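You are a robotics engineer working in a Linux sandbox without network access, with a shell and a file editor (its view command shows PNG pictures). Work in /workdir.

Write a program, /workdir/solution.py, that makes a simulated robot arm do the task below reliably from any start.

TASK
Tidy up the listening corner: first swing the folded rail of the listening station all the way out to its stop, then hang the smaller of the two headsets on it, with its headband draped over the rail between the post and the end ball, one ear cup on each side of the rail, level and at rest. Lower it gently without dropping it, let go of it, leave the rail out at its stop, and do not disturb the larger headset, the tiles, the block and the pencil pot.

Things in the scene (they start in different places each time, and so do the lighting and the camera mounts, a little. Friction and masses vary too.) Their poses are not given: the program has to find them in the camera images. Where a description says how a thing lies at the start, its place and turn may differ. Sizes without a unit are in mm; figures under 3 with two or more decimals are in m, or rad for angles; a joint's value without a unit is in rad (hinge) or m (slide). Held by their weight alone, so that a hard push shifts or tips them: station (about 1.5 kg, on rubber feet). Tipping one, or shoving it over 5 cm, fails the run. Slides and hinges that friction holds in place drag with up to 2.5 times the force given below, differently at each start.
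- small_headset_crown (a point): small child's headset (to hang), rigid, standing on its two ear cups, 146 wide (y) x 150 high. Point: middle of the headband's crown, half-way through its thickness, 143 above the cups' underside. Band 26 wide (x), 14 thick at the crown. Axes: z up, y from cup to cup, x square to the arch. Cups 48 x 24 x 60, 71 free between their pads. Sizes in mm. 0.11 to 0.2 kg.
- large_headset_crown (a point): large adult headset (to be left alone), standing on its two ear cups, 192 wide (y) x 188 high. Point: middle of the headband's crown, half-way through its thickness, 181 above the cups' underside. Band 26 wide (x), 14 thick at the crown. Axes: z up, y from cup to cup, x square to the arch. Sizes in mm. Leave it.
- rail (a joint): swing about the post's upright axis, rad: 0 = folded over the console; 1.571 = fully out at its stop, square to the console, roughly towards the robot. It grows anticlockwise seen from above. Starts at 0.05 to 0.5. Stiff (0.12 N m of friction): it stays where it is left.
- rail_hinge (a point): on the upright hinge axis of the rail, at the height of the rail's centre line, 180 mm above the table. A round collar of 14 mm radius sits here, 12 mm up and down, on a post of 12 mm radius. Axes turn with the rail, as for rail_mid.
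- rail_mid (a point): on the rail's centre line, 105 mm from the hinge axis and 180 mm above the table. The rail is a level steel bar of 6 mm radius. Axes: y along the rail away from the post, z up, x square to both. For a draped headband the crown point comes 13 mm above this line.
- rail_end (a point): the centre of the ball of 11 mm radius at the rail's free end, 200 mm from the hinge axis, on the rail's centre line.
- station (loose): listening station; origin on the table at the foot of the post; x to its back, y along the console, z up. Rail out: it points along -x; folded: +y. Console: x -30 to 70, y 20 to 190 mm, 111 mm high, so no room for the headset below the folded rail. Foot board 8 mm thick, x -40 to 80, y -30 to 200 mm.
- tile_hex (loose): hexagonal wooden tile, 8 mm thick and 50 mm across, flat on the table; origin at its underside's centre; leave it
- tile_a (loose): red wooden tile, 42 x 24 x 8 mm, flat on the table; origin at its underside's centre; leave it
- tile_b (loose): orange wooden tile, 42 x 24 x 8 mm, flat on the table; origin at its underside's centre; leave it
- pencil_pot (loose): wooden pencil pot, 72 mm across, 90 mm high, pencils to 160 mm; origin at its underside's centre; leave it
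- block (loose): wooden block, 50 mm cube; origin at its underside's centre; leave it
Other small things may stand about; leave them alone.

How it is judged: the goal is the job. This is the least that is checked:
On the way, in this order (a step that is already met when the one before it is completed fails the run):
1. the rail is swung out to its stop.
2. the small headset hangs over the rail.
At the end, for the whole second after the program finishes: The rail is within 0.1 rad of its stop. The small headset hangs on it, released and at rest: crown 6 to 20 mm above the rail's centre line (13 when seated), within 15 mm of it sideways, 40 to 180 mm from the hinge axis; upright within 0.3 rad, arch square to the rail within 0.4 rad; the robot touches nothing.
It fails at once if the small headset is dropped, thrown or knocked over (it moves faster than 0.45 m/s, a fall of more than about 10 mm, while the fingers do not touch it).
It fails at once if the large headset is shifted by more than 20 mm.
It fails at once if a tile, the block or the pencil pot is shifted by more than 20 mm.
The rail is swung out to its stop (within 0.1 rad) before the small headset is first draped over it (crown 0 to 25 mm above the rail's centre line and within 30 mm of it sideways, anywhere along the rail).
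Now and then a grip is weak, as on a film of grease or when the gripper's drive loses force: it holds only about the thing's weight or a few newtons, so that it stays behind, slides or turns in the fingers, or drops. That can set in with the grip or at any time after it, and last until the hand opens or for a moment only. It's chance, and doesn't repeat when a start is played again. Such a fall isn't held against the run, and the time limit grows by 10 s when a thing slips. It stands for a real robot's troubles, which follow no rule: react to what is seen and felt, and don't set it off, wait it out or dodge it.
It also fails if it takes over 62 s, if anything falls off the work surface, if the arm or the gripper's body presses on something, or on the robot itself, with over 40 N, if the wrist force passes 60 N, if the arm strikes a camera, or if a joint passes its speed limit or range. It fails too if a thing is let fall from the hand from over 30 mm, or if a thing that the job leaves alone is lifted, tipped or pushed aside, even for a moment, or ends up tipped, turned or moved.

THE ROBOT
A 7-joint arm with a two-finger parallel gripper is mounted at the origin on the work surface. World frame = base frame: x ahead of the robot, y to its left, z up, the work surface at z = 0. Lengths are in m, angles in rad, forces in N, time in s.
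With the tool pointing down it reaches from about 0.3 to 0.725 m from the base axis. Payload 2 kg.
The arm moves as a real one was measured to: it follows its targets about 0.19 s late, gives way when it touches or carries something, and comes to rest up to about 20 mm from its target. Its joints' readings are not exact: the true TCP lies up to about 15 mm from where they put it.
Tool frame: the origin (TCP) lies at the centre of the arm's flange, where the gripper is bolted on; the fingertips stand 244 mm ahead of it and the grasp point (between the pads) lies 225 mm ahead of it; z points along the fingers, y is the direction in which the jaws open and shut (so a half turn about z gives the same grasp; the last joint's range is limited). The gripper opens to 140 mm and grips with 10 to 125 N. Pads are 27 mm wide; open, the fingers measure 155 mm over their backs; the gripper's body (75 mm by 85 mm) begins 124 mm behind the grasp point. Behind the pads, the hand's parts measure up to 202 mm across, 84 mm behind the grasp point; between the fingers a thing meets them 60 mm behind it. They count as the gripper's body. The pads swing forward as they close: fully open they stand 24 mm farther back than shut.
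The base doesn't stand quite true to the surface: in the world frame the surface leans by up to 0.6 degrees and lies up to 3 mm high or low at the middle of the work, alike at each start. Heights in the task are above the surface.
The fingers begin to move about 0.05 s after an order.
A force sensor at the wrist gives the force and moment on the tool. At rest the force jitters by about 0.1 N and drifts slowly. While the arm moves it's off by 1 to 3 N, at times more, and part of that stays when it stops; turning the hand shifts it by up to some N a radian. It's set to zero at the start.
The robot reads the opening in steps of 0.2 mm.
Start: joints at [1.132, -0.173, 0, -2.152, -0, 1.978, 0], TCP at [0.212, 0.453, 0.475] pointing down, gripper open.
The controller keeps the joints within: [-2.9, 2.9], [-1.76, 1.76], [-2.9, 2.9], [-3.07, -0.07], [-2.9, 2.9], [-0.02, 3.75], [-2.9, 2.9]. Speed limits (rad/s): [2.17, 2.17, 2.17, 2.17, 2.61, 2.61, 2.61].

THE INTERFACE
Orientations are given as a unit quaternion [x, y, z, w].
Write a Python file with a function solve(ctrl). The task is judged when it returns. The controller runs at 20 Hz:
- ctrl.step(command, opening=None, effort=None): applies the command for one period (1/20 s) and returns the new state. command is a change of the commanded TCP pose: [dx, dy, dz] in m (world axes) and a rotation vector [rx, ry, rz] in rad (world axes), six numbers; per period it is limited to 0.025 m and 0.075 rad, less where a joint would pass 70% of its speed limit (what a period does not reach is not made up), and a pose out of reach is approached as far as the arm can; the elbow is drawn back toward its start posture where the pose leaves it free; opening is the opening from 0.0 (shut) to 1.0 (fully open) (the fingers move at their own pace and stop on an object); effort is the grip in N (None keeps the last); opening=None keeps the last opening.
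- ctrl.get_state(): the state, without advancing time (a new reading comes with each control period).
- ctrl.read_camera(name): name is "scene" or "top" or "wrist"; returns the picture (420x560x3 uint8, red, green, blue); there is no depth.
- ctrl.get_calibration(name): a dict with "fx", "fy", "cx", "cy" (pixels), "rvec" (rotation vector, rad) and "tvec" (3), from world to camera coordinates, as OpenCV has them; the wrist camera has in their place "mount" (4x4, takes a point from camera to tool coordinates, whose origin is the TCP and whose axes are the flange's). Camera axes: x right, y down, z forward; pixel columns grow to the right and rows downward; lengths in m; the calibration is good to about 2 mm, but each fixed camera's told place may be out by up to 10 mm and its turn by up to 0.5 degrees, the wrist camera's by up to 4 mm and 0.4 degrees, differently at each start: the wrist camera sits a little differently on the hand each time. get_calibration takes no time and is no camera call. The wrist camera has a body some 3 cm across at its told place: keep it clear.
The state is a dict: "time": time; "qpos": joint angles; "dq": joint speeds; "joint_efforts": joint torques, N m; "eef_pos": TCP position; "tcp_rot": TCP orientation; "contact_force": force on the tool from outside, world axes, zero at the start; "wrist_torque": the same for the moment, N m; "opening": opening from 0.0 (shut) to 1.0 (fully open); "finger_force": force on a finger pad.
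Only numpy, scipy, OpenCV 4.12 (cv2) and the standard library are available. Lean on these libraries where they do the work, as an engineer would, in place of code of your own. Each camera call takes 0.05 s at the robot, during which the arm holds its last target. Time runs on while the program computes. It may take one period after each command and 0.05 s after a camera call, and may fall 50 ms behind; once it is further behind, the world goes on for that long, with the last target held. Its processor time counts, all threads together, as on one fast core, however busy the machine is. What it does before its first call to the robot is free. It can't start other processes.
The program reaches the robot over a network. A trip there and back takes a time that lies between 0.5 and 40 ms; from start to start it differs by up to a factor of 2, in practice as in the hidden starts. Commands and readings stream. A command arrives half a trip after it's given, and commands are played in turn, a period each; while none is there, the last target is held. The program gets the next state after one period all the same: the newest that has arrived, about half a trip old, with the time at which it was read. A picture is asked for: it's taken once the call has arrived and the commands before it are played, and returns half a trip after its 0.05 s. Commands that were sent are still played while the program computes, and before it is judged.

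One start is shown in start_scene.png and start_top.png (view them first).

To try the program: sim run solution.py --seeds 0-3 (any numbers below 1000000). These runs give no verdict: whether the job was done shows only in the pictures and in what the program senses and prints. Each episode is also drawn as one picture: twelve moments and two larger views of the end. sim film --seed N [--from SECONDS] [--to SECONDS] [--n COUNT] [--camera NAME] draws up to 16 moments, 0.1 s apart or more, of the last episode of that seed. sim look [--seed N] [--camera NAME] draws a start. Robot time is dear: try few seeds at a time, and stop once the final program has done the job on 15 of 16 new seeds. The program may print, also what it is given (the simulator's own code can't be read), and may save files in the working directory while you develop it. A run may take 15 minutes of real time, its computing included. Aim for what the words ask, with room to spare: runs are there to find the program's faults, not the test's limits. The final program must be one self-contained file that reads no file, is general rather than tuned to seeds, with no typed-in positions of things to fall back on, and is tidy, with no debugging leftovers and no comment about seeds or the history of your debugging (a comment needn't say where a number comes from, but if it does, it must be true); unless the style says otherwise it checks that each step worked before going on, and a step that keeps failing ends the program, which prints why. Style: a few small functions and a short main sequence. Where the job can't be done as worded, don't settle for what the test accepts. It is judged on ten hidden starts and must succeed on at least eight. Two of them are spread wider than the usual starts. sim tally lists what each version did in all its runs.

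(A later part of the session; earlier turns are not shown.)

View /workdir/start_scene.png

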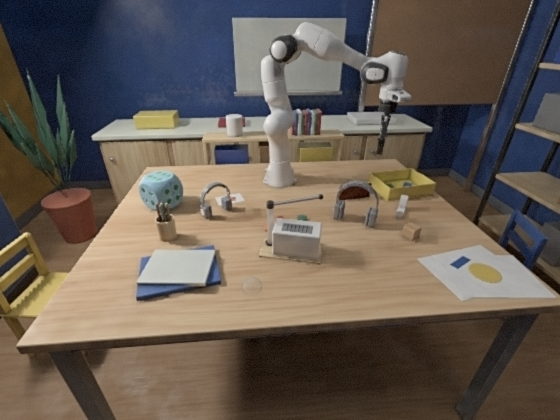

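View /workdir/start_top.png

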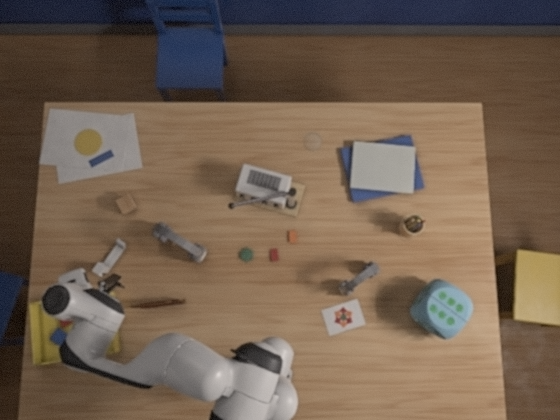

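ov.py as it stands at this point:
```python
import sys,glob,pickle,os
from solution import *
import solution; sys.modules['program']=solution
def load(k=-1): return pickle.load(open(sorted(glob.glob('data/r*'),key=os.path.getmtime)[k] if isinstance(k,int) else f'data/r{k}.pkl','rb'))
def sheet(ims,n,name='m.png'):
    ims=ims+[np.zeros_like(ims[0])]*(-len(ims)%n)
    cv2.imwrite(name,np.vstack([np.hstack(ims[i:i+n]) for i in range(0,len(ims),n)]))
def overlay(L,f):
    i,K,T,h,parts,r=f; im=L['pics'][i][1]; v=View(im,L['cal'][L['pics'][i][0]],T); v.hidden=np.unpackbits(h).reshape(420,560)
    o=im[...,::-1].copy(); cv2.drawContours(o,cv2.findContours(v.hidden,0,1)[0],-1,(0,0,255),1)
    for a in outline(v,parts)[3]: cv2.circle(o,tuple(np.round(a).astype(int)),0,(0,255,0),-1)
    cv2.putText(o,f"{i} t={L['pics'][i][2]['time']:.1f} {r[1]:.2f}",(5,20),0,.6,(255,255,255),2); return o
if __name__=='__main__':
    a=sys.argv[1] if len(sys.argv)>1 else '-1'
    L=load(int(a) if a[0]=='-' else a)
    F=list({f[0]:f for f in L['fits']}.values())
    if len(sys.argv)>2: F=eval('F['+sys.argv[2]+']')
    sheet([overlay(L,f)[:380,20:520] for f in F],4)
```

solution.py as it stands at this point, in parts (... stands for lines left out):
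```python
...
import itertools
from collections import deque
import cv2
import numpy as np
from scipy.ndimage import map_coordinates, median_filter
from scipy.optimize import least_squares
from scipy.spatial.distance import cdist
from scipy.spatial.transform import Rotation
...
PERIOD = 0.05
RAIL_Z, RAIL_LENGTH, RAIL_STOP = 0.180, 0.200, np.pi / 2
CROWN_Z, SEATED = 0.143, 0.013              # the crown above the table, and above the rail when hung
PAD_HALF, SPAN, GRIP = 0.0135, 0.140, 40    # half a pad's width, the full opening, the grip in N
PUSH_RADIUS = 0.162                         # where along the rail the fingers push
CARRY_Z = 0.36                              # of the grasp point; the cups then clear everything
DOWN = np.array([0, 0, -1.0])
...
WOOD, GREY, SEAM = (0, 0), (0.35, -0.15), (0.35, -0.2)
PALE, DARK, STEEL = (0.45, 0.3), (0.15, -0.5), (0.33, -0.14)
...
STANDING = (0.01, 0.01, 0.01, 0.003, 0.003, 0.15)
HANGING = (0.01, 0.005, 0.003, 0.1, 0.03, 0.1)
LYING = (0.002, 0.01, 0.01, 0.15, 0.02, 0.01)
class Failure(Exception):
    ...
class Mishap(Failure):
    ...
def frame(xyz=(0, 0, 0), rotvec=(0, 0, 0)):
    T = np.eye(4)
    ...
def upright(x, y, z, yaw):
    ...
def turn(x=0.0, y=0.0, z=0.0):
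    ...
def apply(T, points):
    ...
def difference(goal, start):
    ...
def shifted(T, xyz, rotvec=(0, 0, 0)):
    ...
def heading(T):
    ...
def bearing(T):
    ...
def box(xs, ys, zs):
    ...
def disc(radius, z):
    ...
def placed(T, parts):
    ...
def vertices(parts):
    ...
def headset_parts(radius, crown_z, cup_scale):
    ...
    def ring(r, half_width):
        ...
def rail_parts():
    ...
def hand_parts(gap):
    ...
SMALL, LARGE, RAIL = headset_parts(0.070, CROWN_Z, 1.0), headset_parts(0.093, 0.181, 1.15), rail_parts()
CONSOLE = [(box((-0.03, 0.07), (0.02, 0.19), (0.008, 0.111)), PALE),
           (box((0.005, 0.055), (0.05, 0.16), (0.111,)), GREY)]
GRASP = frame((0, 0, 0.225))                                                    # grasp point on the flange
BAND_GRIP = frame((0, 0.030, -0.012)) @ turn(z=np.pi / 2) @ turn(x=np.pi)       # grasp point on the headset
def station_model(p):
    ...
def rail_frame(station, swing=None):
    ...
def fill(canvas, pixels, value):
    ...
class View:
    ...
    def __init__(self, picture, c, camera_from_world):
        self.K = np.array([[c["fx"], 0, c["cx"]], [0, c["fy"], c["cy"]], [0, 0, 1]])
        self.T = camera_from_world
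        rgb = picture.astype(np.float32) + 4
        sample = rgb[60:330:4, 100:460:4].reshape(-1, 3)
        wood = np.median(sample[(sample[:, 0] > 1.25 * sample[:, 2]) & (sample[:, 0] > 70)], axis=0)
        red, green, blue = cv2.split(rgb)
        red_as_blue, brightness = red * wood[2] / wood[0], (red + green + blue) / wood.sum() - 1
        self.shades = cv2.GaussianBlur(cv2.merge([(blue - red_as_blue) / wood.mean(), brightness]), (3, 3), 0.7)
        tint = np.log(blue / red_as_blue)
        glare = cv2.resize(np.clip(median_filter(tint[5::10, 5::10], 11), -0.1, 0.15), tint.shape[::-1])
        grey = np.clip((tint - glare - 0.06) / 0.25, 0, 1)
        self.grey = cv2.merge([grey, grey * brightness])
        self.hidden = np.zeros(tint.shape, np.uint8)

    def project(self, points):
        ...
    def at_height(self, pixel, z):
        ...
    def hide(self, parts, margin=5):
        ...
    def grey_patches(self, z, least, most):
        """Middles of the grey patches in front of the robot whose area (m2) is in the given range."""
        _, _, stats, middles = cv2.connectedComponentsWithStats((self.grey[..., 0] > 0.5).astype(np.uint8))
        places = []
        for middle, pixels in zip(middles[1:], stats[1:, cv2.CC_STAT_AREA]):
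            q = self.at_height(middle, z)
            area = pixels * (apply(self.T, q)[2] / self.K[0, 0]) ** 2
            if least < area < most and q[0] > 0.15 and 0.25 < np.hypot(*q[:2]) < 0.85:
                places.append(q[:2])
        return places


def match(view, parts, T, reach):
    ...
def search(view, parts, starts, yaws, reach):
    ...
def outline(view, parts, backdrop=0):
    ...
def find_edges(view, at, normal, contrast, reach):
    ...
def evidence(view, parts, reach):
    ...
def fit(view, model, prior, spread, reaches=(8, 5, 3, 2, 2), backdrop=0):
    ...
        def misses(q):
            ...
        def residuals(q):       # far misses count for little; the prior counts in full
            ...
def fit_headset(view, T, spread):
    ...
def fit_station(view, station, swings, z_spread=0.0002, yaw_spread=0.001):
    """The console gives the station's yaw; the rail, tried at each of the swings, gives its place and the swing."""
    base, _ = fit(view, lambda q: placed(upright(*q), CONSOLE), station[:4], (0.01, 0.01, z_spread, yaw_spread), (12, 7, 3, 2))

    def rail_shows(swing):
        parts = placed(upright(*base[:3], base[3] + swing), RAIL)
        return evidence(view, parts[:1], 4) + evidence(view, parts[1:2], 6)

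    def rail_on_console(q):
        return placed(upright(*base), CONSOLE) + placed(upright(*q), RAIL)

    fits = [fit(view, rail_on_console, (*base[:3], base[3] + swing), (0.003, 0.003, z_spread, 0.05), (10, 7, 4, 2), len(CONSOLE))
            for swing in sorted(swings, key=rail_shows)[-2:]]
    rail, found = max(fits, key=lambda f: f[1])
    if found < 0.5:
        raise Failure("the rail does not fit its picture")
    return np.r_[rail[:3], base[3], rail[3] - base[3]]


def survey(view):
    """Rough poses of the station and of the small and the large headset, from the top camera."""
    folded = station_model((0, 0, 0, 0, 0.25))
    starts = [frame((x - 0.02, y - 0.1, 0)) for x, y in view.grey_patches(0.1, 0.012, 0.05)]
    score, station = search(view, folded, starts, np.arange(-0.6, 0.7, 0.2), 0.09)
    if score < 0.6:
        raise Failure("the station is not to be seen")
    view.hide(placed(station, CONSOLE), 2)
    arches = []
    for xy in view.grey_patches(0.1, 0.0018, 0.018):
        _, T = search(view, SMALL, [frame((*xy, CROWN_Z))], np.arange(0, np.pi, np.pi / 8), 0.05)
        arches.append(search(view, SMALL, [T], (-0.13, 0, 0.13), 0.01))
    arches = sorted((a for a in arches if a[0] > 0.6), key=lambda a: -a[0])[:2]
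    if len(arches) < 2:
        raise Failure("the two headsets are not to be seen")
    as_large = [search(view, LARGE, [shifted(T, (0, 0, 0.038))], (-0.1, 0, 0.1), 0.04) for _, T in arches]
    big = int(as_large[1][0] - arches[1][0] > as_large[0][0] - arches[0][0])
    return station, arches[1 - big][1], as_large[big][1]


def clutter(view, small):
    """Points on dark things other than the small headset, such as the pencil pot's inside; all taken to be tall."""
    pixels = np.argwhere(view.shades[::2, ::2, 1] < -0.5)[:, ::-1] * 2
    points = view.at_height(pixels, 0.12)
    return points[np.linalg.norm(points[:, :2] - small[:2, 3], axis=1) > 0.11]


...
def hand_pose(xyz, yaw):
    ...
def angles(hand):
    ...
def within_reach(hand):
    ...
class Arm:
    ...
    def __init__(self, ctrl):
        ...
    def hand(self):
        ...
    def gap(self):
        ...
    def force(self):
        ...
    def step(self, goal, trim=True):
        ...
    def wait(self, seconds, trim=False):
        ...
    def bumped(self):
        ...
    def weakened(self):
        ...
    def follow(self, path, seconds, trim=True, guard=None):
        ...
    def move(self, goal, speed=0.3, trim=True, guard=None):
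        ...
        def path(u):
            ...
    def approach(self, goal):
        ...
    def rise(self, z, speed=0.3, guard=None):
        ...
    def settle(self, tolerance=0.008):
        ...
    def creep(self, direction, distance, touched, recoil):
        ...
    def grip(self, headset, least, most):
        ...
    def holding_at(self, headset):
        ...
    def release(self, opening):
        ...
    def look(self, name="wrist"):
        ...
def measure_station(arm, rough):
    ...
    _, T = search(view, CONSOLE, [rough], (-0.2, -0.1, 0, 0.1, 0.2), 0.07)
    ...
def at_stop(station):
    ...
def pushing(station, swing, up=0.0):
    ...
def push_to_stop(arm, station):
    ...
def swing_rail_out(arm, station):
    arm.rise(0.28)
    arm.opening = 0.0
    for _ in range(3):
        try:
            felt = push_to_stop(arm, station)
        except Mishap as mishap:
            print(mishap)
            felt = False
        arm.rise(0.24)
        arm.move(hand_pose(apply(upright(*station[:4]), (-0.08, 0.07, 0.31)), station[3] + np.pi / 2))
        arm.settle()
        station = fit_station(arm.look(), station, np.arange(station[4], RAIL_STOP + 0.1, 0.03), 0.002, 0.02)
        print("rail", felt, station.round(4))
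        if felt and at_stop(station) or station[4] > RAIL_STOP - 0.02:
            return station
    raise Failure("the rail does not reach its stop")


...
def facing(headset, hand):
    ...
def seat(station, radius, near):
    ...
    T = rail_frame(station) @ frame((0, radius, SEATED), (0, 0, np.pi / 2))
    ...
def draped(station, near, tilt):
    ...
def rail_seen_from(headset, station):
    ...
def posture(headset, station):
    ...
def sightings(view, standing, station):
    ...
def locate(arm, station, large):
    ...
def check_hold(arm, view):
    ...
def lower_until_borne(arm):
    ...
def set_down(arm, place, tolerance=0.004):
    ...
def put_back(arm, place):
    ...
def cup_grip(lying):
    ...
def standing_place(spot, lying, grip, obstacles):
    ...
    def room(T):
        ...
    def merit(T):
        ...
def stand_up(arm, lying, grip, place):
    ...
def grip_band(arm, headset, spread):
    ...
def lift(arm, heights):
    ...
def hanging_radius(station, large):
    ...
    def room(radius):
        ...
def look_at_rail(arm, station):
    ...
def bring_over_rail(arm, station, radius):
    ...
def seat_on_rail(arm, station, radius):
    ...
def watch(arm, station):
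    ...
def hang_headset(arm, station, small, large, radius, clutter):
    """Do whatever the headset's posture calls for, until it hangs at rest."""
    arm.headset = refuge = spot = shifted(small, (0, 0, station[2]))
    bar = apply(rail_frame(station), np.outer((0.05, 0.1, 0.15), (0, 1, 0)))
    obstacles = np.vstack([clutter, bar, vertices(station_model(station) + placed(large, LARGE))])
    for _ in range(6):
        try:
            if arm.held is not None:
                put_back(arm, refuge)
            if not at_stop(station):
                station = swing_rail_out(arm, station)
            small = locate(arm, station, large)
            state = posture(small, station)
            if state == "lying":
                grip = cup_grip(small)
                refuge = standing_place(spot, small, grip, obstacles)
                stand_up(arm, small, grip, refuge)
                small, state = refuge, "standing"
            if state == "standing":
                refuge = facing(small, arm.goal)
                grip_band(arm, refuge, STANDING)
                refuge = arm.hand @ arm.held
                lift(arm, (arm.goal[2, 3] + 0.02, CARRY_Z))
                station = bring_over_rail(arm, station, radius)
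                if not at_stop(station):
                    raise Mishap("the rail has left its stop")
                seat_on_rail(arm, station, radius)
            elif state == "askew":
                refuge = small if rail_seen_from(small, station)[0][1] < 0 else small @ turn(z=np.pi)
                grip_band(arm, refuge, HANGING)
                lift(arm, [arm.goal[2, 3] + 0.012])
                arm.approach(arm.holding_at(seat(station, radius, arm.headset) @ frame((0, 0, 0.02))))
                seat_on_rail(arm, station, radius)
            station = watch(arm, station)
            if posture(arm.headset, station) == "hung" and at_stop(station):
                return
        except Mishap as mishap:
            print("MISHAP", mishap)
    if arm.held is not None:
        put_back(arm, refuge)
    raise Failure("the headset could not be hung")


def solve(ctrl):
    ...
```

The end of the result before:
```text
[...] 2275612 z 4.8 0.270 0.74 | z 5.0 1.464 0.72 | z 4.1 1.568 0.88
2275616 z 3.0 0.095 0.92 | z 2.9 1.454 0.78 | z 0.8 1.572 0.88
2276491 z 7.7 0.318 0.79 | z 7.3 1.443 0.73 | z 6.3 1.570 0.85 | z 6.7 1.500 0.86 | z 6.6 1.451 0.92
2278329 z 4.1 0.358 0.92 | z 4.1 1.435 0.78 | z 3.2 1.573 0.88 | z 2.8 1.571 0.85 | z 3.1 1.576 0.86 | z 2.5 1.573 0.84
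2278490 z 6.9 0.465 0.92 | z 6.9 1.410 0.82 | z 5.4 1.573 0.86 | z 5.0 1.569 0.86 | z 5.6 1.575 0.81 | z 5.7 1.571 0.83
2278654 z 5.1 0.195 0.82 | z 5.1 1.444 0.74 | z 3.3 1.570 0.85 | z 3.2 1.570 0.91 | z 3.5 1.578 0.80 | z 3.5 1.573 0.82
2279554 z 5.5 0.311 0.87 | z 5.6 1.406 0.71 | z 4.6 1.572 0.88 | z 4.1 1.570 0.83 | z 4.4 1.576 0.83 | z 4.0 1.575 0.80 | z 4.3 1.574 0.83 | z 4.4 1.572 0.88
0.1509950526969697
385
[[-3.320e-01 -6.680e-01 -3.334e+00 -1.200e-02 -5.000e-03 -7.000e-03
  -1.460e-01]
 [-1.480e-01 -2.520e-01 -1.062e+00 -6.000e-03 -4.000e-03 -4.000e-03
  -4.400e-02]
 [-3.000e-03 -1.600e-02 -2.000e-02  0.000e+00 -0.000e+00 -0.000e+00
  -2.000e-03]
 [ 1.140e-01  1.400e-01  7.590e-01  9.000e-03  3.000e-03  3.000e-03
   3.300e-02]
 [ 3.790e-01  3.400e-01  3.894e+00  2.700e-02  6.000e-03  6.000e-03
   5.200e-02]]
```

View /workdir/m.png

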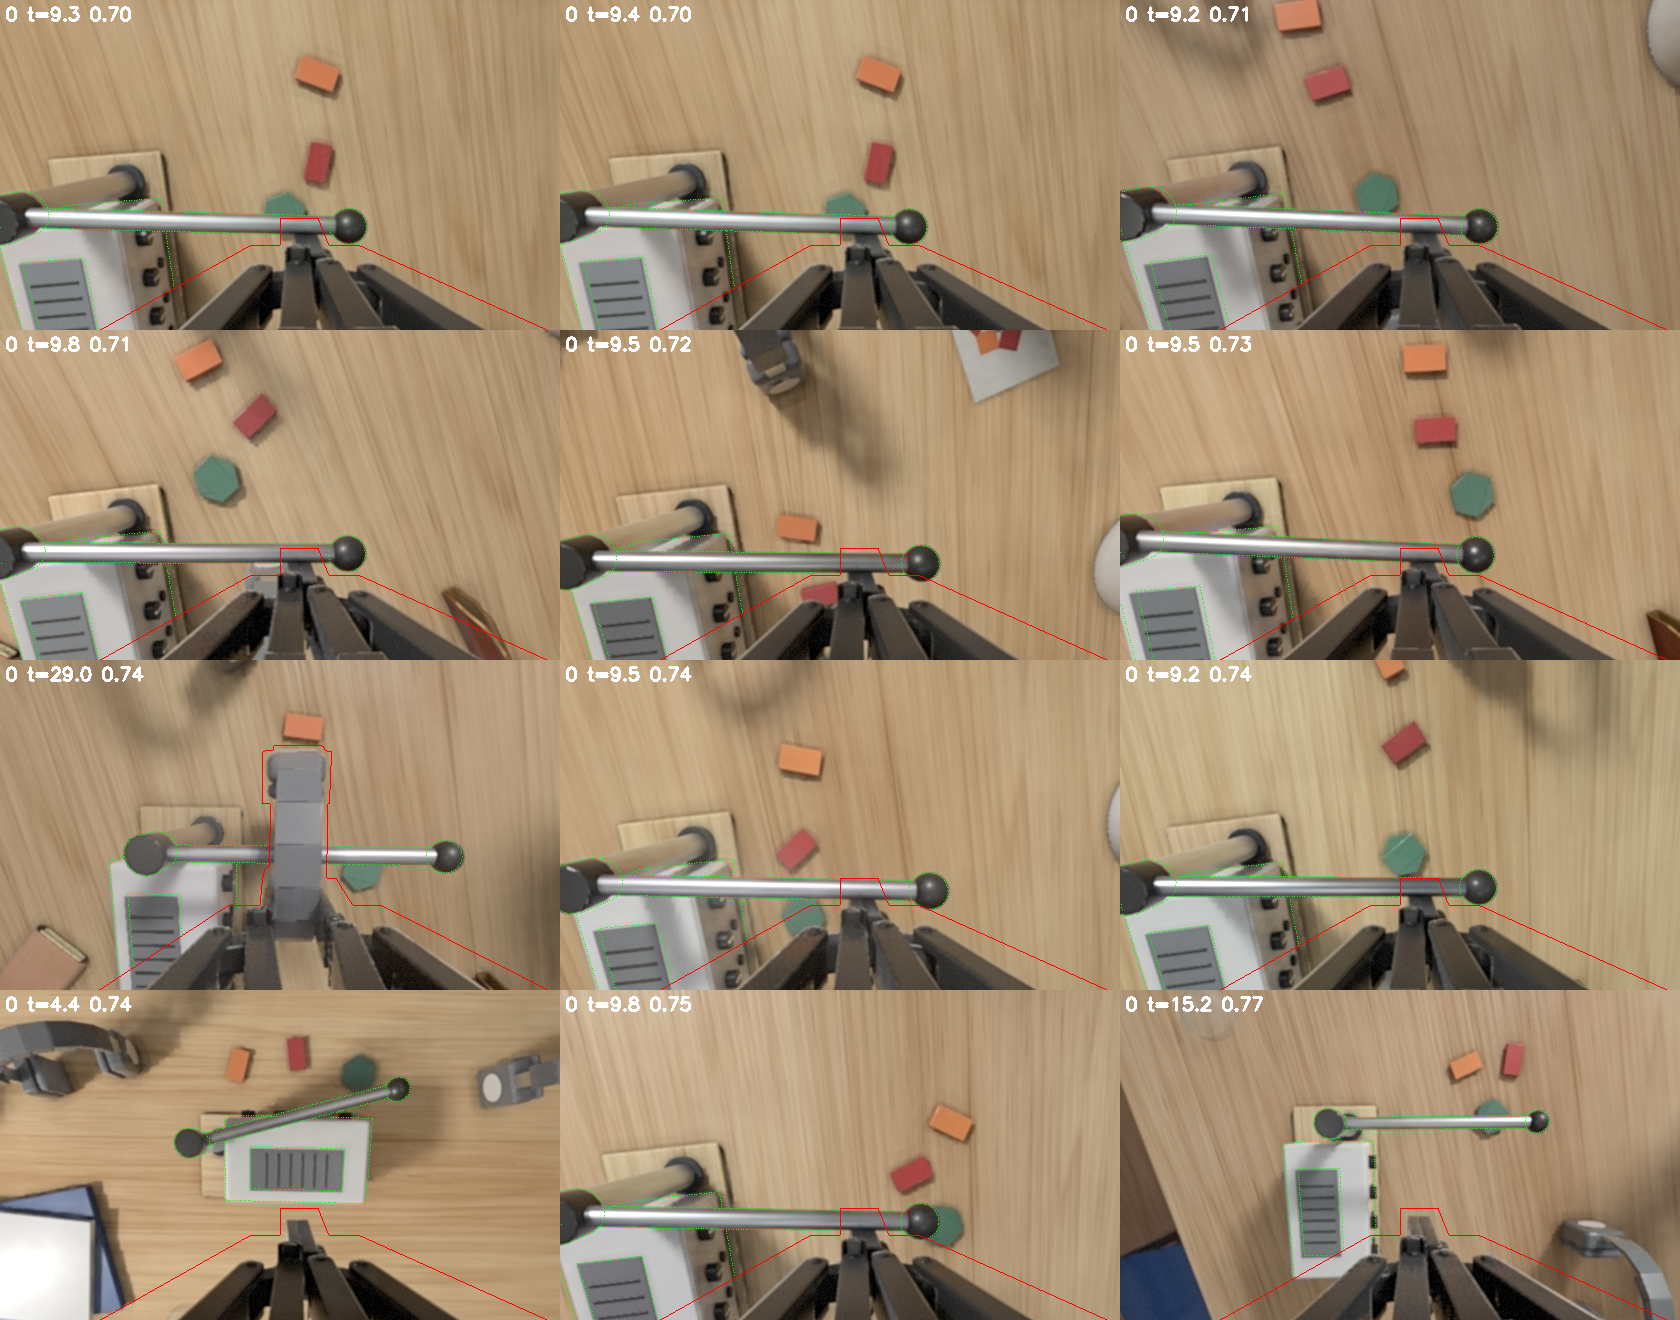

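```bash
cd /workdir; cp solution.py v_debug.py; python3 - <<'E'
import re
s=open('solution.py').read()
def rep(a,b,n=1):
    global s
    assert s.count(a)==n,(a,s.count(a))
    s=s.replace(a,b)
def between(a,b,new):
    global s
    i=s.index(a); j=s.index(b,i) if b else len(s); s=s[:i]+new+s[j:]
rep("grey = np.clip((tint - glare - 0.06) / 0.25, 0, 1)","grey = np.clip(np.minimum(tint - glare - 0.06, 1.05 - tint) / 0.25, 0, 1)       # bluer than wood, but not blue")
rep('''        _, _, stats, middles = cv2.connectedComponentsWithStats((self.grey[..., 0] > 0.5).astype(np.uint8))
''','''        mask = cv2.morphologyEx((self.grey[..., 0] > 0.5).astype(np.uint8), cv2.MORPH_OPEN, np.ones((3, 3)))
        _, _, stats, middles = cv2.connectedComponentsWithStats(mask)
''')
between("def survey","def clutter",'''def find_station(view, places):
    starts = [frame((x - 0.02, y - 0.1, 0)) for x, y in places]
    score, T = search(view, station_model((0, 0, 0, 0, 0.25)), starts, np.arange(-0.6, 0.7, 0.2), 0.09)
    return T if score > 0.72 else None


def find_arches(view, places, reach, least):
    """The two places that look most like a standing headset, with their scores; None if there aren't two."""
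    matches = []
    for xy in places:
        _, T = search(view, SMALL, [frame((*xy, CROWN_Z))], np.arange(0, np.pi, np.pi / 8), reach)
        matches.append(search(view, SMALL, [T], (-0.13, 0, 0.13), 0.01))
    matches = sorted((m for m in matches if m[0] > least), key=lambda m: -m[0])
    others = [m for m in matches if np.linalg.norm((m[1] - matches[0][1])[:2, 3]) > 0.12]
    return (matches[0], others[0]) if others else None


def survey(view):
    """Rough poses of the station and of the small and the large headset, from the top camera.

    Grey patches are tried first; things that merge with their neighbours need a search of the whole reach.
    """
    everywhere = [xy for xy in itertools.product(np.arange(0.3, 0.8, 0.15), np.arange(-0.45, 0.5, 0.15)) if np.hypot(*xy) < 0.8]
    station = find_station(view, view.grey_patches(0.1, 0.012, 0.05))
    if station is None:
        station = find_station(view, everywhere)
    if station is None:
        raise Failure("the station is not to be seen")
    view.hide(placed(station, CONSOLE), 2)
    arches = find_arches(view, view.grey_patches(0.1, 0.0018, 0.018), 0.05, 0.68) or find_arches(view, everywhere, 0.08, 0.58)
    if arches is None:
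        raise Failure("the two headsets are not to be seen")
    as_large = [search(view, LARGE, [shifted(T, (0, 0, 0.038))], (-0.1, 0, 0.1), 0.04) for _, T in arches]
    big = int(as_large[1][0] - arches[1][0] > as_large[0][0] - arches[0][0])
    return station, arches[1 - big][1], as_large[big][1]


''')
rep('raise Failure("the rail does not fit its picture")','raise Mishap("the rail does not fit its picture")')
s=re.sub(r'\n *print\("(left|rail|headset|in hand|set down|room|lying|station|hangs)".*','',s)
s=re.sub(r'\n *print\(rough.*','',s)
rep('print("MISHAP", mishap)','print("trying again:", mishap)')
rep('print(mishap)','print("trying again:", mishap)')
open('solution.py','w').write(s)
E
for s in $(seq 100 163); do sim look --seed $s --camera top >/dev/null; done
cat > t10.py <<'E'
from ov import *
import solution as S, time
c=pickle.load(open(sorted(glob.glob('data/s*'))[1],'rb'))[0]['top']
_a,_s=S.find_arches,S.search; log=[]
def a(*x):
    r=_a(*x); log.append(r and [round(m[0],2) for m in r]); return r
def se(v,p,*x):
    r=_s(v,p,*x)
    if len(p)==5 or p is LARGE: log.append(round(r[0],2))
    return r
S.find_arches,S.search=a,se; out=[]
for n in range(100,164):
    im=cv2.imread(f'pics/look_{n}.png'); v=View(im[...,::-1],c,frame(c['tvec'],c['rvec'])); log.clear(); t=time.process_time()
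    try:
        X=survey(v)
        for T,P,col in zip(X,(CONSOLE,SMALL,LARGE),((255,0,0),(0,255,0),(0,0,255))): cv2.polylines(im,[cv2.convexHull(v.project(vertices(placed(T,P))).astype(np.int32))],True,col)
    except Failure as e: log.append(e)
    print(n,*log,round(time.process_time()-t,1),end=' | ' if n%2==0 else '\n'); out.append(cv2.resize(im[120:320,110:450],None,fx=.72,fy=.72))
sheet(out,8)
E
OMP_NUM_THREADS=1 python3 t10.py; sed -n '/^# -* the arm/,$p' solution.py
```

View /workdir/m.png

```text
# ---------------------------------------------------------------- the arm

def hand_pose(xyz, yaw):
    """The grasp point at xyz with the fingers down; far from the base they lean outward to stay within reach."""
    r = np.hypot(*xyz[:2])
    lean = np.arcsin(np.clip((r - 0.68) / 0.225, 0, 0.5))
    return frame(xyz, np.array([xyz[1], -xyz[0], 0]) / r * lean) @ turn(z=yaw) @ turn(x=np.pi)


def angles(hand):
    """Yaw, pitch and roll from fingers down. Yaw is within a half turn of the bearing, as the last joint needs."""
    return Rotation.from_matrix((turn(z=-bearing(hand)) @ hand @ turn(x=np.pi))[:3, :3]).as_euler("ZYX") + (bearing(hand), 0, 0)


def within_reach(hand):
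    return 0.31 < np.hypot(*apply(hand, (0, 0, -0.33))[:2]) < 0.75


class Arm:
    """Moves the grasp point. The arm's standing error is trimmed out while it moves slowly and freely."""

    def __init__(self, ctrl):
        self.ctrl, self.state = ctrl, ctrl.get_state()
        self.goal = self.sent = self.hand
        self.recent = deque([self.goal] * 6, maxlen=6)      # the arm and its readings are about five periods late
        self.forces, self.moments = deque([np.zeros(3)], maxlen=3), deque([np.zeros(3)], maxlen=7)
        self.free = np.zeros(3)                             # the force read when last moving in the open
        self.trim = np.zeros(6)
        self.opening = 1.0
        self.held = None                                    # the headset's pose in the hand, while it is held
        self.headset = None                                 # its last known pose in the world

    @property
    def hand(self):
        return frame(self.state["eef_pos"], Rotation.from_quat(self.state["tcp_rot"]).as_rotvec()) @ GRASP

    @property
    def gap(self):
        return self.state["opening"] * SPAN

    @property
    def force(self):
        return np.mean(self.forces, axis=0)

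    def step(self, goal, trim=True):
        self.goal = goal
        self.recent.append(goal)
        if trim and np.linalg.norm(difference(goal, self.recent[0]) * np.repeat((1, 0.2), 3)) < 0.012:
            limit = np.repeat((0.05, 0.3), 3)
            self.trim = np.clip(self.trim + 0.13 * difference(self.recent[0], self.hand), -limit, limit)
        target, flange = shifted(goal, self.trim[:3], self.trim[3:]), np.linalg.inv(GRASP)
        self.state = self.ctrl.step(difference(target @ flange, self.sent @ flange), self.opening, GRIP)
        self.sent = target
        self.forces.append(self.state["contact_force"])
        self.moments.append(self.state["wrist_torque"])
        if self.held is not None:
            self.headset = self.hand @ self.held
            if self.gap < 0.012:
                self.held = None
                raise Mishap("the headset is gone from the fingers")

    def wait(self, seconds, trim=False):
        for _ in range(round(seconds / PERIOD)):
            self.step(self.goal, trim)

    def bumped(self):
        return np.linalg.norm(self.force - self.free) > 6 and "the hand bumped into something"

    def weakened(self):
        return self.state["finger_force"] < GRIP / 2 and "the grip has weakened"

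    def follow(self, path, seconds, trim=True, guard=None):
        """Run smoothly along path(u), u from 0 to 1; back off if guard() names a trouble."""
        for u in np.linspace(0, 1, int(seconds / PERIOD) + 2)[1:]:
            self.step(path(u * u * (3 - 2 * u)), trim)
            if guard and (trouble := guard()):
                self.step(self.recent[0], trim=False)
                raise Mishap(trouble)
        if guard != self.bumped:
            self.free = self.force

    def move(self, goal, speed=0.3, trim=True, guard=None):
        start = np.r_[self.goal[:3, 3], angles(self.goal)]
        delta = np.r_[goal[:3, 3], angles(goal)] - start
        length, angle = np.linalg.norm(delta[:3]), np.linalg.norm(delta[3:])
        last_joint = abs(delta[3] - bearing(goal) + bearing(self.goal))
        seconds = max(length / speed, np.sqrt(5 * max(length, 0.5 * angle)), angle / 0.9, last_joint / 1.05)

        def path(u):
            p = start + u * delta
            return frame(p[:3], Rotation.from_euler("ZYX", p[3:]).as_rotvec()) @ turn(x=np.pi)

        self.follow(path, seconds, trim, guard)

    def approach(self, goal):
        self.move(goal, 0.13, guard=self.bumped)

    def rise(self, z, speed=0.3, guard=None):
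        if z > self.goal[2, 3] + 0.002:
            self.move(shifted(self.goal, (0, 0, z - self.goal[2, 3])), speed, guard=guard)

    def settle(self, tolerance=0.008):
        """Trim until the hand rests at its goal, or something holds it off."""
        for n in range(25):
            error = np.linalg.norm(difference(self.goal, self.hand) * np.repeat((1, 0.1), 3))
            there = error < tolerance and np.abs(self.state["dq"]).max() < 0.04
            if n >= 6 and (there or np.linalg.norm(self.force - self.free) > 4):
                break
            self.step(self.goal, trim=error > tolerance)
        if error > 0.02:
            self.goal = self.sent = self.hand
            self.recent.extend([self.goal] * 6)
            self.trim = np.zeros(6)
            raise Mishap("the arm did not reach its goal")

    def creep(self, direction, distance, touched, recoil):
        """Advance slowly until touched(), then take back `recoil` of the command. Tells whether it touched."""
        stride = 0.012 * PERIOD
        for _ in range(int(distance / stride)):
            self.step(shifted(self.goal, direction * stride), trim=False)
            if touched():
                self.step(shifted(self.goal, -direction * recoil), trim=False)
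                return True
        return False

    def grip(self, headset, least, most):
        """Shut the fingers on a part of the headset that is between `least` and `most` thick."""
        opening, self.opening = self.opening, 0.0
        self.wait(0.6)
        if not least < self.gap < most or self.weakened():
            self.release(opening)
            raise Mishap("the fingers have no firm grip on the headset")
        self.held = np.linalg.inv(self.hand) @ headset

    def holding_at(self, headset):
        """The hand's pose that brings the held headset to this one."""
        return headset @ np.linalg.inv(self.held)

    def release(self, opening):
        self.opening, self.held = opening, None
        self.wait(0.4)

    def look(self, name="wrist"):
        picture, c = self.ctrl.read_camera(name), self.ctrl.get_calibration(name)
        self.state = self.ctrl.get_state()
        if name != "wrist":
            return View(picture, c, frame(c["tvec"], c["rvec"]))
        view = View(picture, c, np.linalg.inv(self.hand @ np.linalg.inv(GRASP) @ c["mount"]))
        view.hide(placed(self.hand, hand_parts(self.gap)), 7)
        return view


# ---------------------------------------------------------------- the rail

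def measure_station(arm, rough):
    arm.opening = 0.0
    arm.rise(0.30)
    arm.move(hand_pose(apply(rough, (0.06, 0.10, RAIL_Z)), heading(rough)) @ frame((0, 0, -0.13)))
    arm.settle()
    view = arm.look()
    _, T = search(view, CONSOLE, [rough], (-0.2, -0.1, 0, 0.1, 0.2), 0.07)
    return fit_station(view, np.r_[T[:3, 3], heading(T)], np.arange(-0.05, RAIL_STOP, 0.03), 0.004, 0.2)


def at_stop(station):
    return station[4] > RAIL_STOP - 0.06


def pushing(station, swing, up=0.0):
    """The hand with its shut fingers against the rail's trailing side."""
    return hand_pose(apply(rail_frame(station, swing), (PAD_HALF + 0.006, PUSH_RADIUS, up - 0.005)), station[3] + swing)


def push_to_stop(arm, station):
    """Push the rail nearly out along its arc, then creep on; tells whether the stop was felt."""
    start = station[4] - 0.02 / PUSH_RADIUS
    end = max(RAIL_STOP - 0.06, start)
    arm.move(pushing(station, start, up=0.05))
    arm.approach(pushing(station, start))
    arm.follow(lambda u: pushing(station, start + u * (end - start)), 0.6 + (end - start) / 0.55, False, arm.bumped)
    arm.wait(0.35)
    seen = fit_station(arm.look(), station, end + np.arange(-0.2, 0.2, 0.03))
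    left = RAIL_STOP + station[3] - seen[3] - seen[4]
    # The station slides under a push little above the rail's drag, so the stop is told by the
    # sudden rise of the moment at the wrist, which is far less noisy than the force.
    forward = -rail_frame(seen, seen[4] + left / 2)[:3, 0]
    axis = np.cross(forward, DOWN)
    felt = arm.creep(forward, left * PUSH_RADIUS + 0.01, lambda: (arm.moments[-1] - arm.moments[0]) @ axis > 0.15, 0.008)
    arm.move(shifted(arm.goal, -0.01 * forward), trim=False)
    return felt


def swing_rail_out(arm, station):
    arm.rise(0.28)
    arm.opening = 0.0
    for _ in range(3):
        try:
            felt = push_to_stop(arm, station)
        except Mishap as mishap:
            print("trying again:", mishap)
            felt = False
        arm.rise(0.24)
        arm.move(hand_pose(apply(upright(*station[:4]), (-0.08, 0.07, 0.31)), station[3] + np.pi / 2))
        arm.settle()
        station = fit_station(arm.look(), station, np.arange(station[4], RAIL_STOP + 0.1, 0.03), 0.002, 0.02)
        if felt and at_stop(station) or station[4] > RAIL_STOP - 0.02:
            return station
    raise Failure("the rail does not reach its stop")


# ---------------------------------------------------------------- the headset

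def facing(headset, hand):
    """Of the upright headset's two equal poses, the one whose grip suits the hand and the last joint's range."""
    wanted = bearing(headset) + np.clip(angles(hand)[0] - bearing(headset), -0.6, 0.6)
    return headset if np.cos(heading(headset @ BAND_GRIP) - wanted) > 0 else headset @ turn(z=np.pi)


def seat(station, radius, near):
    """The headset's pose when hung level at `radius`; of the two, the one turned less from `near`."""
    T = rail_frame(station) @ frame((0, radius, SEATED), (0, 0, np.pi / 2))
    return T if T[:3, 0] @ near[:3, 0] > 0 else T @ turn(z=np.pi)


def draped(station, near, tilt):
    """The headset resting on the rail's middle at a tilt, which takes the rail round its arch by half as much again."""
    rail_in_arch = apply(frame((0, 0, -0.062), (-1.5 * tilt, 0, 0)), (0, 0, 0.049))
    return seat(station, 0.105, near) @ frame((0, 0, -SEATED), (tilt, 0, 0)) @ frame(-rail_in_arch)


def rail_seen_from(headset, station):
    """The rail's nearest point in the headset's frame, and its distance from the hinge."""
    along = apply(np.linalg.inv(rail_frame(station)), headset[:3, 3])[1]
    return apply(np.linalg.inv(headset) @ rail_frame(station), (0, along, 0)), along


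def posture(headset, station):
    """How the headset rests: "hung", "askew" on the rail, "standing", "lying", or None if in none of these ways."""
    (_, side, up), along = rail_seen_from(headset, station)
    height = headset[2, 3] - station[2]
    if abs(np.hypot(side, up + 0.062) - 0.05) < 0.015 and 0.02 < along < 0.19 and height > 0.16:
        return "hung" if abs(side) < 0.01 and 0.05 < along < 0.17 and headset[2, 2] > np.cos(0.12) else "askew"
    if headset[2, 2] > 0.98 and abs(height - CROWN_Z) < 0.02:
        return "standing"
    return "lying" if headset[2, 0] > 0.95 and height < 0.05 else None


def sightings(view, standing, station):
    """Matches for the headset: standing about where it is expected; then, farther off, lying, draped or standing."""
    yield search(view, SMALL, [standing], (-0.2, -0.1, 0, 0.1, 0.2), 0.07), STANDING
    lying = frame((*standing[:2, 3], station[2] + 0.022)) @ turn(y=-np.pi / 2)
    around = [shifted(lying, 0, (0, 0, yaw)) @ frame((0, 0, 0.07)) for yaw in np.arange(0, 2 * np.pi, np.pi / 10)]
    score, T = search(view, SMALL, around, [0], 0.17)
    yield (score, T), LYING
    yield (score, T @ frame((0, 0, -2 * (CROWN_Z - 0.03)), (np.pi, 0, 0))), LYING      # the same cups, the band across from them
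    for tilt in (0, 0.2, -0.2, 0.4, -0.4, 0.6, -0.6, 0.8, -0.8):
        yield search(view, SMALL, [draped(station, standing, tilt)], (-0.15, 0, 0.15), 0.07), HANGING
    yield search(view, SMALL, [standing], np.arange(0, np.pi, np.pi / 12), 0.15), STANDING


def locate(arm, station, large):
    """Find the small headset from above its last known pose."""
    arm.opening = max(arm.opening, 0.45)
    arm.rise(0.28)
    arm.opening = 1.0
    yaw = heading(arm.headset @ turn(z=np.pi / 2)) - np.pi / 2
    standing = facing(upright(*arm.headset[:2, 3], station[2] + CROWN_Z, yaw), arm.goal)
    for height in (0.15, 0.25):
        arm.move(hand_pose(apply(standing, (0, 0.07, height)), heading(standing @ BAND_GRIP)))
        arm.settle()
        view = arm.look()
        view.hide(placed(upright(*station[:4]), CONSOLE) + placed(large, LARGE))
        best, most = None, 0.6
        for (score, T), spread in sightings(view, standing, station):
            T, found = fit_headset(view, T, spread) if score > 0.5 else (T, 0)
            if posture(T, station) and (score + found) / 2 > most:
                best, most = T, (score + found) / 2
            if most > 0.75:
                break
        if best is not None:
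            arm.headset = best
            return best
    raise Failure("the small headset is not to be seen in a pose that it can be taken from")


def check_hold(arm, view):
    """Update the headset's pose in the hand; tells whether it has slid or turned in the fingers."""
    spread, hand = (0.003, 0.004, 0.004, 0.05, 0.005, 0.01), arm.hand
    T, found = fit_headset(view, hand @ arm.held, spread)
    if found < 0.72:
        slips = [hand @ frame((0, 0, slide - 0.01)) @ turn(y=angle) @ frame((0, 0, 0.01)) @ arm.held
                 for slide in np.arange(-0.008, 0.03, 0.008) for angle in np.arange(-0.15, 0.45, 0.05)]
        for guess in sorted(slips, key=lambda S: -evidence(view, placed(S, SMALL), 3))[:2]:
            other, more = fit_headset(view, guess, spread)
            if more > found + 0.05:
                T, found = other, more
    change = difference(T, hand @ arm.held)
    if found < 0.45:
        return False
    arm.held, arm.headset = np.linalg.inv(hand) @ T, T
    return np.linalg.norm(change[:3]) > 0.007 or np.linalg.norm(change[3:]) > 0.08


def lower_until_borne(arm):
    if arm.force[2] - arm.free[2] > 4:
        return True
    before = arm.force[2]
    for _ in range(2):
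        height = arm.headset[2, 3]
        if arm.creep(DOWN, 0.02, lambda: arm.force[2] - before > 1.4, 0.0):
            return True
        check_hold(arm, arm.look())
        if arm.headset[2, 3] > height - 0.005:      # a weak grip slides on over a headset that has landed
            return True
    return False


def set_down(arm, place, tolerance=0.004):
    """Lower the headset to `place`, and let go only once it is borne there."""
    arm.approach(arm.holding_at(shifted(place, (0, 0, 0.008))))
    arm.settle(tolerance)
    if not lower_until_borne(arm):
        raise Mishap("nothing bears the headset")
    if arm.headset[2, 3] > place[2, 3] + 0.012:
        check_hold(arm, arm.look())
    if arm.headset[2, 3] > place[2, 3] + 0.012:
        raise Mishap("the headset is held up short of its place")
    arm.wait(0.15)
    arm.release(0.45)


def put_back(arm, place):
    """Return the held headset to where it was taken from."""
    if np.linalg.norm((arm.headset - place)[:2, 3]) > 0.04:
        arm.rise(CARRY_Z, 0.2)
        arm.move(arm.holding_at(shifted(place, (0, 0, CARRY_Z - place[2, 3]))), 0.22)
    if arm.headset[2, 3] > place[2, 3] + 0.06:
        arm.move(shifted(arm.goal, (0, 0, place[2, 3] + 0.04 - arm.headset[2, 3])), 0.2)
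    arm.settle()
    check_hold(arm, arm.look())
    off = difference(arm.headset, place)
    if off[2] < 0.004 and np.hypot(*off[3:5]) < 0.06:        # it has stayed behind
        arm.release(0.45)
    else:
        set_down(arm, place)


def cup_grip(lying):
    """A grip on one cup of the lying headset, leaning toward the crown as far as the arm allows (up to 45 deg)."""
    grips = [frame((0.010, side * 0.053, 0.042 - CROWN_Z), (0, -lean - np.pi / 2, 0)) @ turn(z=roll)
             for lean in np.radians((45, 38, 31, 24, 17)) for side in (1, -1) for roll in (0, np.pi)]
    for grip in grips:
        if within_reach(lying @ grip) and abs(angles(lying @ grip)[0] - bearing(lying @ grip)) < 1.9:
            return grip
    raise Failure("the fallen headset is out of reach")


def standing_place(spot, lying, grip, obstacles):
    """The headset upright at `spot`, turned so that the leaning hand is in reach, has room and need not turn far."""
    def room(T):
        return cdist(apply(T @ grip, np.outer(np.linspace(0.05, 0.35, 7), DOWN)), obstacles).min()

    def merit(T):
        return min(room(T), 0.13) - 0.005 * abs(angles(T @ grip)[0] - angles(lying @ grip)[0])

    places = [frame(spot[:3, 3], (0, 0, bearing(spot) + side * a)) for side in (1, -1) for a in np.radians((60, 80, 100, 120))]
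    place = max((T for T in places if within_reach(T @ grip)), key=merit, default=None)
    if place is None or room(place) < 0.07:
        raise Failure("there is no room to stand the fallen headset up")
    return place


def stand_up(arm, lying, grip, place):
    """Take the fallen headset by a cup, turn it upright in the air and stand it at `place`."""
    arm.opening = 0.45
    above = lying @ grip @ frame((0, 0, -0.07))
    arm.move(shifted(above, (0, 0, 0.25 - above[2, 3])))
    arm.move(above, 0.2, guard=arm.bumped)
    arm.settle(0.005)
    seen, found = fit_headset(arm.look(), lying, LYING)
    lying = seen if found > 0.5 else lying
    arm.approach(lying @ grip)
    arm.settle(0.003)
    arm.grip(lying, 0.028, 0.045)
    arm.rise(0.27)
    arm.move(arm.holding_at(shifted(place, (0, 0, 0.23))))
    arm.move(arm.holding_at(shifted(place, (0, 0, 0.02))), 0.2, guard=arm.bumped)
    set_down(arm, place)
    arm.move(arm.goal @ frame((0, 0, -0.08)))
    arm.move(shifted(arm.goal @ frame((0, 0, -0.02)), (0, 0, 0.22 - arm.goal[2, 3])))


def grip_band(arm, headset, spread):
    """Grip the band beside the crown, after a closer look."""
    arm.opening = 0.6
    arm.move(headset @ BAND_GRIP @ frame((0, 0, -0.06)))
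    arm.settle(0.005)
    view = arm.look()
    headset, found = fit_headset(view, match(view, SMALL, headset, 0.02)[1], spread)
    if found < 0.5:
        raise Mishap("the headset is not where it was seen")
    arm.opening = 0.45
    arm.approach(headset @ BAND_GRIP)
    arm.settle(0.002)
    arm.grip(headset, 0.018, 0.034)
    check_hold(arm, arm.look())


def lift(arm, heights):
    """Lift the headset in stages, checking the hold after each."""
    for z in heights:
        arm.rise(z, 0.2, guard=arm.weakened)
        arm.settle()
        if check_hold(arm, arm.look()):
            raise Mishap("the headset slipped in the fingers")


def hanging_radius(station, large):
    """The place on the rail, near its middle, that leaves room to the large headset."""
    def room(radius):
        arch = apply(station, np.c_[np.full(9, -radius), np.linspace(-0.075, 0.075, 9), np.zeros(9)])
        return min(cdist(arch[:, :2], vertices(placed(large, LARGE))[:, :2]).min(), 0.05)

    return max((0.105, 0.09, 0.12, 0.075, 0.135, 0.15), key=room)


def look_at_rail(arm, station):
    """From one picture: whether the held headset has slipped, and the station as it now stands."""
    view = arm.look()
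    slipped = check_hold(arm, view)
    view.hide(placed(arm.headset, SMALL))
    station = fit_station(view, station, station[4] + np.arange(-0.6, 0.06, 0.03))
    return slipped, station


def bring_over_rail(arm, station, radius):
    """Carry the headset over its place and lower it along its own axis, so that the rail passes between the cups."""
    arm.move(arm.holding_at(shifted(seat(station, radius, arm.headset), (0, 0, 0.175))), 0.24)
    arm.settle()
    slipped, station = look_at_rail(arm, station)
    if at_stop(station):
        place = seat(station, radius, arm.headset) @ turn(x=np.arcsin(arm.headset[2, 1]))
        if slipped:
            arm.approach(arm.holding_at(place @ frame((0, 0, 0.185))))
        arm.approach(arm.holding_at(place @ frame((0, 0, 0.02))))
    return station


def seat_on_rail(arm, station, radius):
    """Centre and level the crown over the rail, and set the headset down."""
    arm.settle(0.004)
    _, station = look_at_rail(arm, station)
    set_down(arm, seat(station, radius, arm.headset), 0.0015)


def watch(arm, station):
    """Draw back and watch the released headset until it is at rest. Returns the station as now seen."""
    arm.opening = 0.8
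    arm.rise(0.29, 0.15)
    arm.settle()
    tilts = deque(maxlen=6)
    for _ in range(60):
        view = arm.look()
        headset, found = fit_headset(view, arm.headset, HANGING)
        if found < 0.45:
            raise Mishap("the headset is not to be seen on the rail")
        arm.headset = headset
        tilts.append(np.arcsin(headset[2, 1]))
        if len(tilts) == tilts.maxlen and np.ptp(tilts) < 0.02:
            view.hide(placed(headset, SMALL))
            station = fit_station(view, station, station[4] + np.arange(-0.21, 0.06, 0.03))
            return station
    raise Mishap("the headset does not come to rest")


def hang_headset(arm, station, small, large, radius, clutter):
    """Do whatever the headset's posture calls for, until it hangs at rest."""
    arm.headset = refuge = spot = shifted(small, (0, 0, station[2]))
    bar = apply(rail_frame(station), np.outer((0.05, 0.1, 0.15), (0, 1, 0)))
    obstacles = np.vstack([clutter, bar, vertices(station_model(station) + placed(large, LARGE))])
    for _ in range(6):
        try:
            if arm.held is not None:
                put_back(arm, refuge)
            if not at_stop(station):
                station = swing_rail_out(arm, station)
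            small = locate(arm, station, large)
            state = posture(small, station)
            if state == "lying":
                grip = cup_grip(small)
                refuge = standing_place(spot, small, grip, obstacles)
                stand_up(arm, small, grip, refuge)
                small, state = refuge, "standing"
            if state == "standing":
                refuge = facing(small, arm.goal)
                grip_band(arm, refuge, STANDING)
                refuge = arm.hand @ arm.held
                lift(arm, (arm.goal[2, 3] + 0.02, CARRY_Z))
                station = bring_over_rail(arm, station, radius)
                if not at_stop(station):
                    raise Mishap("the rail has left its stop")
                seat_on_rail(arm, station, radius)
            elif state == "askew":
                refuge = small if rail_seen_from(small, station)[0][1] < 0 else small @ turn(z=np.pi)
                grip_band(arm, refuge, HANGING)
                lift(arm, [arm.goal[2, 3] + 0.012])
                arm.approach(arm.holding_at(seat(station, radius, arm.headset) @ frame((0, 0, 0.02))))
                seat_on_rail(arm, station, radius)
            station = watch(arm, station)
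            if posture(arm.headset, station) == "hung" and at_stop(station):
                return
        except Mishap as mishap:
            print("trying again:", mishap)
    if arm.held is not None:
        put_back(arm, refuge)
    raise Failure("the headset could not be hung")


def solve(ctrl):
    arm = Arm(ctrl)
    try:
        top = arm.look("top")
        rough, small, large = survey(top)
        station = measure_station(arm, rough)
        station = swing_rail_out(arm, station)
        hang_headset(arm, station, small, large, hanging_radius(rough, large), clutter(top, small))
        print("done: the small headset hangs on the rail")
    except Failure as failure:
        print("stopped:", failure)
[ WARN:0@0.373] global loadsave.cpp:275 findDecoder imread_('pics/look_100.png'): can't open/read file: check file path/integrity
Traceback (most recent call last):
  File "/workdir/t10.py", line 13, in <module>
    im=cv2.imread(f'pics/look_{n}.png'); v=View(im[...,::-1],c,frame(c['tvec'],c['rvec'])); log.clear(); t=time.process_time()
                                                ~~^^^^^^^^^^
TypeError: 'NoneType' object is not subscriptable
```

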